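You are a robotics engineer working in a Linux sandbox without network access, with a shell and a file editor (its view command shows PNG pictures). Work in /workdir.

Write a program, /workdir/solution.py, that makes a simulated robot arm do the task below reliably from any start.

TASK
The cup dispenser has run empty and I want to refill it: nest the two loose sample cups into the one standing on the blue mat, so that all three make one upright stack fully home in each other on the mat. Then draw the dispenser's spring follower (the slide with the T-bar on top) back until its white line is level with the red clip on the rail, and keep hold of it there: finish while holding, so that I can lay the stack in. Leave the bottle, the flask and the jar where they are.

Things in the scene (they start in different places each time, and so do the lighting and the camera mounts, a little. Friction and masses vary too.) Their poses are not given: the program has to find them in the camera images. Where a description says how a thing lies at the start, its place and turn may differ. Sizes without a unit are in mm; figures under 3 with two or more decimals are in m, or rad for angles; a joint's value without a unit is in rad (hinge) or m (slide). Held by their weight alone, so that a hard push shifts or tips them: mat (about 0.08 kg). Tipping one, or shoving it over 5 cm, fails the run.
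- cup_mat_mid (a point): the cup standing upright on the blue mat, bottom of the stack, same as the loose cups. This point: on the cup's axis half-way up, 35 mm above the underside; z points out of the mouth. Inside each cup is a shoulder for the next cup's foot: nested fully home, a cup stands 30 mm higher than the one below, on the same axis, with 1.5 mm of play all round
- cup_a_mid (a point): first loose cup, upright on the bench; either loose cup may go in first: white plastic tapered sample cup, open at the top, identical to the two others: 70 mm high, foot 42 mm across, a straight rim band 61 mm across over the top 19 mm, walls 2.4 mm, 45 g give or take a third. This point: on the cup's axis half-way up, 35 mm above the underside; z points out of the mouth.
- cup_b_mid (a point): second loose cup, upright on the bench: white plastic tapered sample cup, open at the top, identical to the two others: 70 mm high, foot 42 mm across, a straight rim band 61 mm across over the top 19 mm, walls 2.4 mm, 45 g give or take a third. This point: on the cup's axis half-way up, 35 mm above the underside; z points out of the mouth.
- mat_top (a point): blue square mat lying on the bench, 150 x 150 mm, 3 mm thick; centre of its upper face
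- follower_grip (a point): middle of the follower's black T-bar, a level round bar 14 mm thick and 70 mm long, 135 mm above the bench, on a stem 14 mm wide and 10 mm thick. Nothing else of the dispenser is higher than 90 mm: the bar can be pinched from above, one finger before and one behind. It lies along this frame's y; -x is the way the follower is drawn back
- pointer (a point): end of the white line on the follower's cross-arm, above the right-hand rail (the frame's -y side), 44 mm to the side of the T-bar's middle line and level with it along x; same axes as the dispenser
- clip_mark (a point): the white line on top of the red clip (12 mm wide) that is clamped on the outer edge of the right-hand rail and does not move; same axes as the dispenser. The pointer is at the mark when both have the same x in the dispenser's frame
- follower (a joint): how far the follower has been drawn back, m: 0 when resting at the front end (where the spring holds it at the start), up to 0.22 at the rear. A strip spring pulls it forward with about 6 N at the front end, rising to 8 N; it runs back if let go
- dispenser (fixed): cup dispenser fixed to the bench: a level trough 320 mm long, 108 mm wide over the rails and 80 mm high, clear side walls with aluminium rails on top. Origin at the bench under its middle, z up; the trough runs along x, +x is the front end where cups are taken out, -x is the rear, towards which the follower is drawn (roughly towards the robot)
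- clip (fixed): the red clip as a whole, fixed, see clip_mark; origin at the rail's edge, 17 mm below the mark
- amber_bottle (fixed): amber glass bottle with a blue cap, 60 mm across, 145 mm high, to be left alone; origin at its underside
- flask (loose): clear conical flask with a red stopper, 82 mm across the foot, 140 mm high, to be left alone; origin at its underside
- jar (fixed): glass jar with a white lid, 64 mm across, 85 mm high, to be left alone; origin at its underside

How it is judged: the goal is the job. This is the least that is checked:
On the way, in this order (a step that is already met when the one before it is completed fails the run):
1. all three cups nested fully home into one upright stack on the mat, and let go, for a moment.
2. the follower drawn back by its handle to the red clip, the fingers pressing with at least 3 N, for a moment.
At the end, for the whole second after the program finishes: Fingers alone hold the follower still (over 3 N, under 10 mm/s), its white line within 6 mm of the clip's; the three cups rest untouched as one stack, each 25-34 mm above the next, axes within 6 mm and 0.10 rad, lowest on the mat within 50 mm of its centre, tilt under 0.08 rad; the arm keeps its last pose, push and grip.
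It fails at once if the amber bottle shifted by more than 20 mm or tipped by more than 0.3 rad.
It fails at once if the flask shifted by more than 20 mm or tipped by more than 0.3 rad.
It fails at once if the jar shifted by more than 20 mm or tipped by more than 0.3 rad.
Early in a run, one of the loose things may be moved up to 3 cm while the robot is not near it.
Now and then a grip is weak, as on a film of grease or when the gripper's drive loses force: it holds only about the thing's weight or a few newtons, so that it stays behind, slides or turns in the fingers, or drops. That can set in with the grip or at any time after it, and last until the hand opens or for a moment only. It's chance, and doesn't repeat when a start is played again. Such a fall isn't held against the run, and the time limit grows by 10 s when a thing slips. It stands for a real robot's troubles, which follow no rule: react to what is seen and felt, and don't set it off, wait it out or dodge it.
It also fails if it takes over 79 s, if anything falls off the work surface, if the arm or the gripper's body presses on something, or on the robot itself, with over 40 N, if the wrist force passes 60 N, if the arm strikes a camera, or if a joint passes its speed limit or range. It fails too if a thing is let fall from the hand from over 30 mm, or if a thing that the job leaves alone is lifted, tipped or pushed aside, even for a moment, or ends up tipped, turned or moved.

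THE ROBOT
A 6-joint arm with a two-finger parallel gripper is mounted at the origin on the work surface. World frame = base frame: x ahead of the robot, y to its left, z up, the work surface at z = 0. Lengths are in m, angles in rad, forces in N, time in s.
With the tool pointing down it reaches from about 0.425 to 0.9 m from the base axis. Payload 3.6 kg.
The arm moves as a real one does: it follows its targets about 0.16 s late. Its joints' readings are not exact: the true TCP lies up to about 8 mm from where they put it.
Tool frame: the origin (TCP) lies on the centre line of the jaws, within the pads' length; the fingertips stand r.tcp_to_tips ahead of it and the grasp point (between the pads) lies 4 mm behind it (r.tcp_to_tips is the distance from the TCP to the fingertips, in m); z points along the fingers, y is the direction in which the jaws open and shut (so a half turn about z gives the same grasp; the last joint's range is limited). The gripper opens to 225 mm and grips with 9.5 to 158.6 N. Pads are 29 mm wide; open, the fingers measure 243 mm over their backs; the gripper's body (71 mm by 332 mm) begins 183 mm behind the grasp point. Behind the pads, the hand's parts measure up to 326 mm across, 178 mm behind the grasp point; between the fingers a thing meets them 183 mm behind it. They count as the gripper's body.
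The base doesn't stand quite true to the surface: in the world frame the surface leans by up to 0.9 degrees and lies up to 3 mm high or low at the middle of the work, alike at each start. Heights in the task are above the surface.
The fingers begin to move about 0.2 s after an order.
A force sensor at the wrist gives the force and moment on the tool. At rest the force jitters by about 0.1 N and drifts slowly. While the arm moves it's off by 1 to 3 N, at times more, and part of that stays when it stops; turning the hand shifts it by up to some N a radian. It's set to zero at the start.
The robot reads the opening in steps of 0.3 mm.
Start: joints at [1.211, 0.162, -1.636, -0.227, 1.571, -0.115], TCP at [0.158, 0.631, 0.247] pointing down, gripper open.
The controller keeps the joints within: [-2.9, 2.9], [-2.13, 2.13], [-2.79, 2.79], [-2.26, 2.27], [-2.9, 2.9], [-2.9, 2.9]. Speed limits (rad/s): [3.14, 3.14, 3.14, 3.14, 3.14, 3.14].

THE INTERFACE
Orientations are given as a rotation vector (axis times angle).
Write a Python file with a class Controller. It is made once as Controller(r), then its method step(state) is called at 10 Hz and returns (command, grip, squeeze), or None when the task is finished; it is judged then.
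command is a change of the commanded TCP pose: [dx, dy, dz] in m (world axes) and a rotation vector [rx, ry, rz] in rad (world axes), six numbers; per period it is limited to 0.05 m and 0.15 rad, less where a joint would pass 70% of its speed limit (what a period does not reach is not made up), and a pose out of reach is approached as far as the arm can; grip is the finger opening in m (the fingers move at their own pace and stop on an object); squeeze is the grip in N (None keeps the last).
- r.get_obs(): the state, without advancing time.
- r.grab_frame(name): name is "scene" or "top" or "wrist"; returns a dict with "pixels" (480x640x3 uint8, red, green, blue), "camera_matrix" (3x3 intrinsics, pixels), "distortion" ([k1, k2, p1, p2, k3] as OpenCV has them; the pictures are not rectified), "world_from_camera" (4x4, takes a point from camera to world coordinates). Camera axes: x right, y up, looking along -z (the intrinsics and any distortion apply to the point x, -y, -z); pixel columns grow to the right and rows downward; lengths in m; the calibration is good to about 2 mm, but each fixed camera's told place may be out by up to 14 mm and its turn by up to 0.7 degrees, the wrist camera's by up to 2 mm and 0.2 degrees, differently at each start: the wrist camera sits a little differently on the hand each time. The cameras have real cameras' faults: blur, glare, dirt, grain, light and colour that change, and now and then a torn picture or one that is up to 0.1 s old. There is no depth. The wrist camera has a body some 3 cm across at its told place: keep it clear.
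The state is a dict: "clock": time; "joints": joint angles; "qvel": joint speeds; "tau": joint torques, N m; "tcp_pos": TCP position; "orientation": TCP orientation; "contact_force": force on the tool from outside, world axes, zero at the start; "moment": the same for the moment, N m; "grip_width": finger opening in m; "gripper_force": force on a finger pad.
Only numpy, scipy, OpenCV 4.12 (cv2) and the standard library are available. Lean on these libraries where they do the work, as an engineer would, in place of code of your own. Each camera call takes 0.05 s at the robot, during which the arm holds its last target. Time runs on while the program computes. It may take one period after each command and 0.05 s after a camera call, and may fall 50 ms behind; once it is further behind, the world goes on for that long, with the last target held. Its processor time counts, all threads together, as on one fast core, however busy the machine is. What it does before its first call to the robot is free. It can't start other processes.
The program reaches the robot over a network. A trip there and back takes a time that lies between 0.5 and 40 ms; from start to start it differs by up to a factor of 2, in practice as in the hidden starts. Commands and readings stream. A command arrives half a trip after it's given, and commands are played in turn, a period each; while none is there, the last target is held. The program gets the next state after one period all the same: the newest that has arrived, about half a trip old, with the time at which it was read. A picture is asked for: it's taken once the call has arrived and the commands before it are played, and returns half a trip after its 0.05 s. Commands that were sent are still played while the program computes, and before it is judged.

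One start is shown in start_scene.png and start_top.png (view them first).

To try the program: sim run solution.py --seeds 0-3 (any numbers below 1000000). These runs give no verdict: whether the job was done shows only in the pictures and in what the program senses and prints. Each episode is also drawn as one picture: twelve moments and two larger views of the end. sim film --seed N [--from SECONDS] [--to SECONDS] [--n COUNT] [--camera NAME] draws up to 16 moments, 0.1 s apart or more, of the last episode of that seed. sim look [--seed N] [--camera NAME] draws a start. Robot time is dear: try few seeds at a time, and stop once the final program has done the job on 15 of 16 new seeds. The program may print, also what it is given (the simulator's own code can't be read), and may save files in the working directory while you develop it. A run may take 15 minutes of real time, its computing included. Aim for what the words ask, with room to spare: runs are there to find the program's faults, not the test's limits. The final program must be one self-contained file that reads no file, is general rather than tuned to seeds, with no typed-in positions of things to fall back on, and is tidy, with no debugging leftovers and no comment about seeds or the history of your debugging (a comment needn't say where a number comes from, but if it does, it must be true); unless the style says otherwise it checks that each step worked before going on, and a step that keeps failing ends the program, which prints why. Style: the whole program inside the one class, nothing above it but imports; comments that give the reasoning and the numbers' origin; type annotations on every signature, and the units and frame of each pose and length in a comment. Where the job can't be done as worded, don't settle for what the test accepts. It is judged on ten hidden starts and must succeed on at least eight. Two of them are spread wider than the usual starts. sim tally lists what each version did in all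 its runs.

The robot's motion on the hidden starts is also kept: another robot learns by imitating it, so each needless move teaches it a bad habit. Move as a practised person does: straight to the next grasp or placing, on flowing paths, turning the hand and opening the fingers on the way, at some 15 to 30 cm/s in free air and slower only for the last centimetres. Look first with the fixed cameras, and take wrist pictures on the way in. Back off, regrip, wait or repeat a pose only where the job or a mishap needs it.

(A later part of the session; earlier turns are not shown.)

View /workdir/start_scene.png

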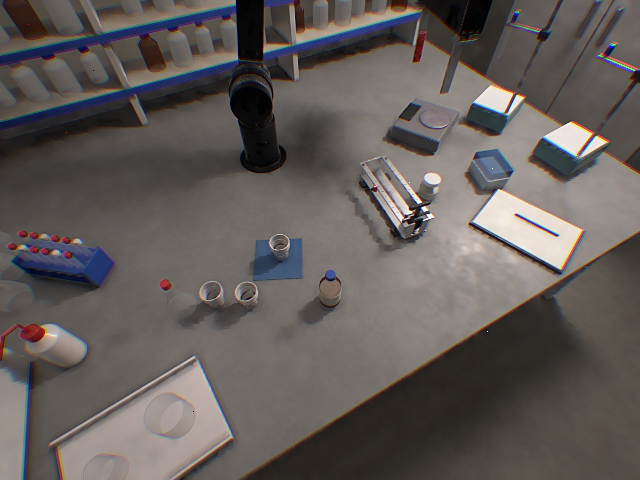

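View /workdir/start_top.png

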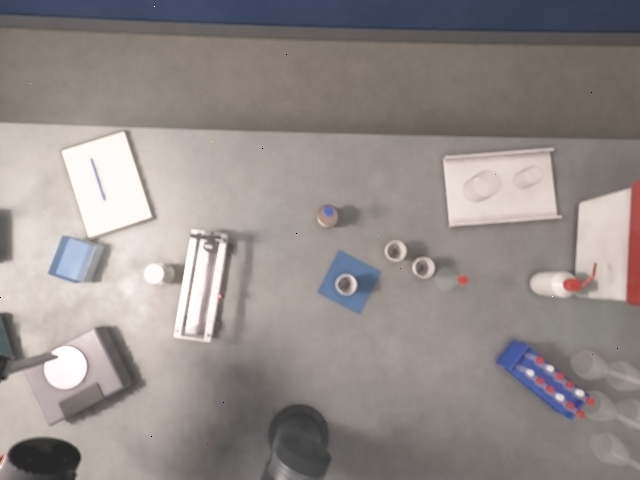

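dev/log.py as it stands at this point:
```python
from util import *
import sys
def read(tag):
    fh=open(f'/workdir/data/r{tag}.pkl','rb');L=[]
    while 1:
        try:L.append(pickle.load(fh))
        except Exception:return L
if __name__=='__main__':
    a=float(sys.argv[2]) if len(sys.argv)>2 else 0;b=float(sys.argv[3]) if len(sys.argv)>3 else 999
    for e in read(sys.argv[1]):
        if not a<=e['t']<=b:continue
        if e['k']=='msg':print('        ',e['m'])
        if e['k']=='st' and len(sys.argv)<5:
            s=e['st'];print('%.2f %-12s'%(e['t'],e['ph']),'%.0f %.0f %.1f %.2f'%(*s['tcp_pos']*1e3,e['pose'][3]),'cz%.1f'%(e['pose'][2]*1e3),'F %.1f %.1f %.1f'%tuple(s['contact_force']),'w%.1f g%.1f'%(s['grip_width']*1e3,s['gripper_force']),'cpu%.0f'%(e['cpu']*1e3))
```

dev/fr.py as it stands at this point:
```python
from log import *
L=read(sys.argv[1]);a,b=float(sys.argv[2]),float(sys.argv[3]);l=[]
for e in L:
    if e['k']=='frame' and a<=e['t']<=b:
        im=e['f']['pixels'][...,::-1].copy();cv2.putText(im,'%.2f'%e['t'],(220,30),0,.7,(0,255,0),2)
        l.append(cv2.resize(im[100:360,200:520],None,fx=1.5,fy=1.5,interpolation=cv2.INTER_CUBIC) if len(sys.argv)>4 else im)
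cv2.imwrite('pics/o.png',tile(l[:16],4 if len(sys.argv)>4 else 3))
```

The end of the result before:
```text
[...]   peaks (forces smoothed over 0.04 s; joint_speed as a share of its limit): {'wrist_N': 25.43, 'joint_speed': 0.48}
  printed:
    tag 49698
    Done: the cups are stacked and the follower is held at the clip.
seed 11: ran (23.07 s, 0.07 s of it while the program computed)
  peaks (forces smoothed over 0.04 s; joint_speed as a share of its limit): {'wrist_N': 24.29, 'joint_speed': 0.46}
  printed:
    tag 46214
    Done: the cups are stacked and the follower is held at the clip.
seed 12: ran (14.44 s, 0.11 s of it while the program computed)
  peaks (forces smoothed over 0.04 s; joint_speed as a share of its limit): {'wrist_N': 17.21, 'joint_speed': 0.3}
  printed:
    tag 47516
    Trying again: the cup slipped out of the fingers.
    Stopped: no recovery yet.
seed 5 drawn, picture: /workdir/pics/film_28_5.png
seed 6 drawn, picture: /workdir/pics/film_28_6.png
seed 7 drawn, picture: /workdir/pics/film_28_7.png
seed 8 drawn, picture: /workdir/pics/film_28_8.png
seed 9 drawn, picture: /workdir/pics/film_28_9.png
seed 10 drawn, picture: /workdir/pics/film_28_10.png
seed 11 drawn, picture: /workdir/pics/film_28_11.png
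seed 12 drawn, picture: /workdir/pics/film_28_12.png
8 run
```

```bash
cd /workdir; python3 dev/log.py 46979 9.5 13| cut -c1-150; python3 dev/log.py 45051 11.4 | cut -c1-150;  python3 dev/log.py 47516 10.3 | cut -c1-150; python3 dev/fr.py 46979 10 12; cp pics/o.png pics/a.png; python3 dev/fr.py 45051 11.5 20; cp pics/o.png pics/b.png;  python3 dev/fr.py 47516 10.5 20
```

View /workdir/pics/a.png

View /workdir/pics/b.png

View /workdir/pics/o.png

```text
9.50 pick/travel  531 -46 136.6 0.04 cz132.2 F 2.0 0.6 2.6 w86.1 g0.0 cpu1
9.60 pick/travel  522 -71 138.3 -0.01 cz131.0 F 0.8 -0.5 1.6 w86.1 g0.0 cpu1
9.70 pick/travel  511 -98 137.9 -0.06 cz129.4 F 1.1 0.3 1.4 w86.1 g0.0 cpu0
9.80 pick/travel  500 -125 136.4 -0.11 cz127.7 F 0.7 -1.2 0.6 w86.1 g0.0 cpu1
9.90 pick/travel  488 -151 133.9 -0.16 cz126.0 F 0.4 0.7 0.7 w86.1 g0.0 cpu0
10.00 pick/travel  476 -178 132.0 -0.21 cz124.3 F -0.1 -0.1 0.3 w86.1 g0.0 cpu1
         rim [544.6  -3.2 100.1] -> [546.1  -2.2 102.5]
         rim [ 406. -348.   70.] -> [ 426.4 -355.7   66. ]
10.10 pick/travel  466 -205 132.1 -0.26 cz122.2 F 0.2 0.2 0.4 w86.1 g0.0 cpu30
10.27 pick/travel  451 -241 131.0 -0.30 cz119.8 F 1.1 1.2 0.7 w86.1 g0.0 cpu1
10.37 pick/travel  442 -260 126.8 -0.34 cz117.6 F -0.9 1.7 -0.5 w86.1 g0.0 cpu0
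         rim [ 426.8 -355.1   67.3] -> [ 427.4 -355.3   68.7]
10.47 pick/travel  434 -284 123.6 -0.36 cz115.5 F -0.3 0.2 -0.4 w86.1 g0.0 cpu22
10.62 pick/travel  429 -316 120.8 -0.38 cz112.7 F 0.2 0.1 -0.0 w86.1 g0.0 cpu0
         rim [ 427.2 -355.2   68. ] -> [ 427.8 -355.4   68.6]
10.72 pick/hover   428 -331 118.7 -0.40 cz109.4 F 0.9 -1.1 0.6 w86.1 g0.0 cpu20
         rim [ 427.6 -355.3   68.4] -> [ 427.8 -355.6   68.3]
10.88 pick/hover   428 -347 114.4 -0.42 cz107.1 F 0.2 -1.5 0.5 w86.1 g0.0 cpu21
         rim [ 427.7 -355.4   68.4] -> [ 427.7 -355.6   68.3]
11.05 pick/hover   428 -353 110.5 -0.44 cz106.4 F 0.7 -0.4 0.5 w86.1 g0.0 cpu19
         rim [ 427.7 -355.5   68.5] -> [ 427.6 -355.7   68. ]
11.22 pick/hover   428 -355 108.8 -0.46 cz106.5 F 0.6 -0.6 0.1 w86.1 g0.0 cpu20
         rim [ 427.7 -355.6   68.5] -> [ 427.5 -355.7   67.7]
11.38 pick/hover   429 -356 108.4 -0.48 cz106.5 F 0.7 -0.1 0.1 w86.1 g0.0 cpu23
         rim [ 427.7 -355.7   68.4] -> [ 427.4 -355.7   67.6]
11.54 pick/hover   429 -356 108.1 -0.50 cz106.4 F 0.4 -0.4 0.3 w86.1 g0.0 cpu19
         rim [ 427.6 -355.7   68.3] -> [ 427.6 -355.8   68.2]
11.71 pick/hover   429 -356 108.0 -0.52 cz106.4 F 0.5 -0.3 0.4 w86.1 g0.0 cpu24
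         rim [ 427.6 -355.7   68.4] -> [ 427.5 -355.8   68. ]
11.88 pick/hover   429 -356 107.9 -0.54 cz106.4 F 0.6 -0.7 0.4 w86.1 g0.0 cpu19
         rim [ 427.6 -355.8   68.4] -> [ 427.4 -355.8   67.7]
12.04 pick/hover   429 -356 107.8 -0.56 cz106.4 F 1.1 0.5 0.1 w86.1 g0.0 cpu21
         rim [ 427.6 -355.8   68.3] -> [ 427.3 -355.8   67.5]
12.20 pick/hover   428 -356 107.7 -0.58 cz106.4 F 0.7 -0.4 0.6 w86.1 g0.0 cpu22
         rim [ 427.5 -355.8   68.2] -> [ 427.3 -355.7   67.3]
12.37 pick/hover   428 -356 107.2 -0.60 cz106.3 F 0.7 -0.5 0.3 w86.1 g0.0 cpu24
         rim [ 427.5 -355.8   68.1] -> [ 427.3 -355.7   67.6]
12.53 pick/hover   428 -356 107.0 -0.62 cz106.2 F 0.6 -0.6 0.3 w86.1 g0.0 cpu20
         rim [ 427.5 -355.8   68.1] -> [ 427.4 -355.9   68.2]
12.70 pick/hover   428 -356 106.9 -0.64 cz106.1 F 0.6 -0.3 0.3 w86.1 g0.0 cpu22
         rim [ 427.5 -355.9   68.4] -> [ 427.4 -355.9   67.9]
12.86 pick/hover   428 -355 106.7 -0.66 cz106.2 F 0.5 -0.4 0.2 w86.1 g0.0 cpu19
11.43 pick/close   590 -409 69.1 0.26 cz57.7 F -0.2 -0.6 -1.2 w86.1 g0.0 cpu1
11.53 pick/close   590 -408 62.6 0.26 cz57.7 F -0.5 -0.3 -0.9 w86.1 g0.0 cpu1
11.63 pick/close   589 -408 59.6 0.26 cz57.7 F -0.0 -0.4 -0.2 w86.1 g0.0 cpu0
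11.73 pick/close   590 -408 58.7 0.26 cz57.7 F 0.2 -0.3 -0.0 w78.6 g0.0 cpu0
11.83 pick/close   590 -408 58.6 0.26 cz57.7 F 0.4 -0.1 0.1 w65.8 g0.0 cpu0
11.93 nest/travel  590 -408 58.5 0.26 cz60.7 F 0.0 -0.2 1.3 w61.2 g11.0 cpu3
12.03 nest/travel  590 -408 58.5 0.26 cz68.8 F -0.2 -0.2 1.5 w61.2 g11.0 cpu0
         rim [-0.3  0.5 12.1] -> [-0.3  0.7 12.1]
12.13 nest/travel  590 -408 58.5 0.26 cz80.5 F -0.0 -1.5 1.1 w59.5 g1.2 cpu18
12.29 nest/travel  587 -403 62.1 0.26 cz92.4 F -0.3 -1.8 -2.9 w59.5 g0.7 cpu0
12.39 nest/travel  588 -398 73.0 0.26 cz102.1 F 0.5 -3.3 -1.4 w59.5 g0.7 cpu1
         rim [-0.3  0.5 12.1] -> None
12.49 nest/travel  589 -386 87.7 0.26 cz111.4 F -0.0 -2.9 1.7 w47.2 g0.0 cpu13
         rim [-0.3  0.5 12.1] -> None
12.65 find_cups_again 586 -356 102.5 0.26 cz120.6 F 0.4 -2.1 0.5 w6.6 g0.0 cpu14
12.81 find_cups_again 581 -328 111.5 0.26 cz129.8 F 0.3 -2.8 0.2 w0.6 g0.0 cpu0
12.91 find_cups_again 578 -308 117.7 0.26 cz139.0 F -0.5 -0.9 -0.0 w0.6 g0.0 cpu0
13.01 find_cups_again 575 -283 126.4 0.26 cz148.2 F 0.1 -1.2 0.4 w7.7 g0.0 cpu0
13.11 find_cups_again 572 -256 135.7 0.26 cz157.5 F -0.4 -0.9 1.2 w20.6 g0.0 cpu0
13.21 find_cups_again 569 -229 144.9 0.26 cz166.7 F -0.4 -0.9 -0.2 w34.0 g0.0 cpu0
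13.31 find_cups_again 566 -201 154.2 0.26 cz175.3 F 0.6 -1.5 -0.4 w47.5 g0.0 cpu0
13.41 find_cups_again 562 -174 163.4 0.26 cz181.6 F -0.3 -1.0 0.0 w60.9 g0.0 cpu0
13.51 find_cups_again 559 -147 172.1 0.26 cz184.9 F -0.4 -0.9 0.5 w74.4 g0.0 cpu0
13.61 find_cups_again 556 -119 179.5 0.26 cz185.8 F 0.2 0.2 0.2 w84.4 g0.0 cpu0
13.71 find_cups_again 552 -92 184.4 0.26 cz185.8 F -0.6 0.1 0.5 w85.8 g0.0 cpu0
13.81 find_cups_again 549 -68 186.7 0.26 cz185.8 F 0.2 0.7 1.0 w86.1 g0.0 cpu0
13.91 find_cups_again 547 -49 187.3 0.26 cz185.8 F -0.1 1.4 -0.0 w86.1 g0.0 cpu0
14.01 find_cups_again 544 -33 187.2 0.26 cz185.8 F -0.5 1.1 -0.3 w86.1 g0.0 cpu0
14.11 find_cups_again 543 -23 186.8 0.26 cz185.8 F -0.2 1.0 -0.1 w86.1 g0.0 cpu0
14.21              542 -17 186.6 0.26 cz185.8 F -0.6 0.6 0.4 w86.1 g0.0 cpu9
10.36 pick/close   616 -279 79.9 0.62 cz59.3 F -0.2 0.2 -0.2 w86.1 g0.0 cpu0
10.46 pick/close   615 -279 69.7 0.62 cz58.1 F -0.1 0.6 -0.7 w86.1 g0.0 cpu0
10.56 pick/close   614 -278 63.2 0.62 cz58.1 F -0.1 0.3 -0.4 w86.1 g0.0 cpu0
10.66 pick/close   614 -278 60.1 0.62 cz58.1 F -0.2 0.4 0.1 w86.1 g0.0 cpu0
10.76 pick/close   614 -278 59.2 0.62 cz58.1 F 0.1 0.3 0.1 w78.6 g0.0 cpu1
10.86 pick/close   614 -278 59.0 0.62 cz58.1 F 0.1 0.5 0.4 w65.8 g0.0 cpu0
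10.96 nest/travel  614 -278 59.0 0.62 cz61.1 F -0.6 0.4 1.7 w61.5 g11.0 cpu3
11.06 nest/travel  614 -278 59.0 0.62 cz70.0 F -0.4 0.2 1.9 w61.5 g11.0 cpu0
         rim [-0.4 -0.  12.1] -> [-0.4  0.2 12.8]
11.16 nest/travel  614 -278 59.0 0.62 cz84.4 F 1.7 -1.0 2.3 w59.5 g3.3 cpu22
11.32 nest/travel  609 -275 62.8 0.62 cz101.3 F 0.4 0.1 -2.9 w59.5 g2.6 cpu0
11.42 nest/travel  606 -271 73.7 0.62 cz117.9 F -0.6 -1.5 -2.8 w59.2 g2.5 cpu1
         rim [-0.4  0.  12.1] -> None
11.52 find_cups_again 606 -262 92.8 0.62 cz134.4 F 2.0 -2.8 1.7 w38.6 g0.0 cpu15
11.68 find_cups_again 599 -239 118.4 0.62 cz150.9 F 0.5 -1.5 0.1 w2.9 g0.0 cpu0
11.78 find_cups_again 592 -223 129.8 0.62 cz166.0 F -0.0 -0.9 -1.7 w0.6 g0.0 cpu0
11.88 find_cups_again 584 -203 145.3 0.62 cz177.1 F -0.1 -0.2 0.1 w7.7 g0.0 cpu0
11.98 find_cups_again 575 -181 161.0 0.62 cz182.7 F 0.1 -0.9 1.1 w20.6 g0.0 cpu0
12.08 find_cups_again 566 -158 174.1 0.62 cz184.2 F -0.5 -0.6 1.9 w34.0 g0.0 cpu0
12.18 find_cups_again 556 -135 182.6 0.62 cz184.2 F -0.8 0.3 1.8 w47.5 g0.0 cpu1
12.28 find_cups_again 547 -112 186.5 0.62 cz184.2 F -0.5 1.1 1.6 w60.9 g0.0 cpu0
12.38 find_cups_again 538 -93 187.3 0.62 cz184.2 F -0.6 0.9 0.6 w74.4 g0.0 cpu0
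12.48 find_cups_again 531 -77 186.3 0.62 cz184.2 F -0.9 2.2 0.3 w84.4 g0.0 cpu0
12.58 find_cups_again 525 -65 185.6 0.62 cz184.2 F -1.0 2.7 0.5 w85.8 g0.0 cpu0
12.68 find_cups_again 522 -58 185.2 0.62 cz184.2 F -0.7 1.8 0.3 w86.1 g0.0 cpu0
12.78 find_cups_again 520 -55 184.9 0.62 cz184.2 F -0.6 1.3 0.4 w86.1 g0.0 cpu0
12.88 find_cups_again 520 -53 184.8 0.62 cz184.2 F -0.3 0.6 0.5 w86.1 g0.0 cpu0
12.98 find_cups_again 520 -53 184.7 0.62 cz184.2 F 0.0 0.5 0.4 w86.1 g0.0 cpu0
13.08              520 -53 184.7 0.62 cz184.2 F -0.2 0.2 0.2 w86.1 g0.0 cpu10
```

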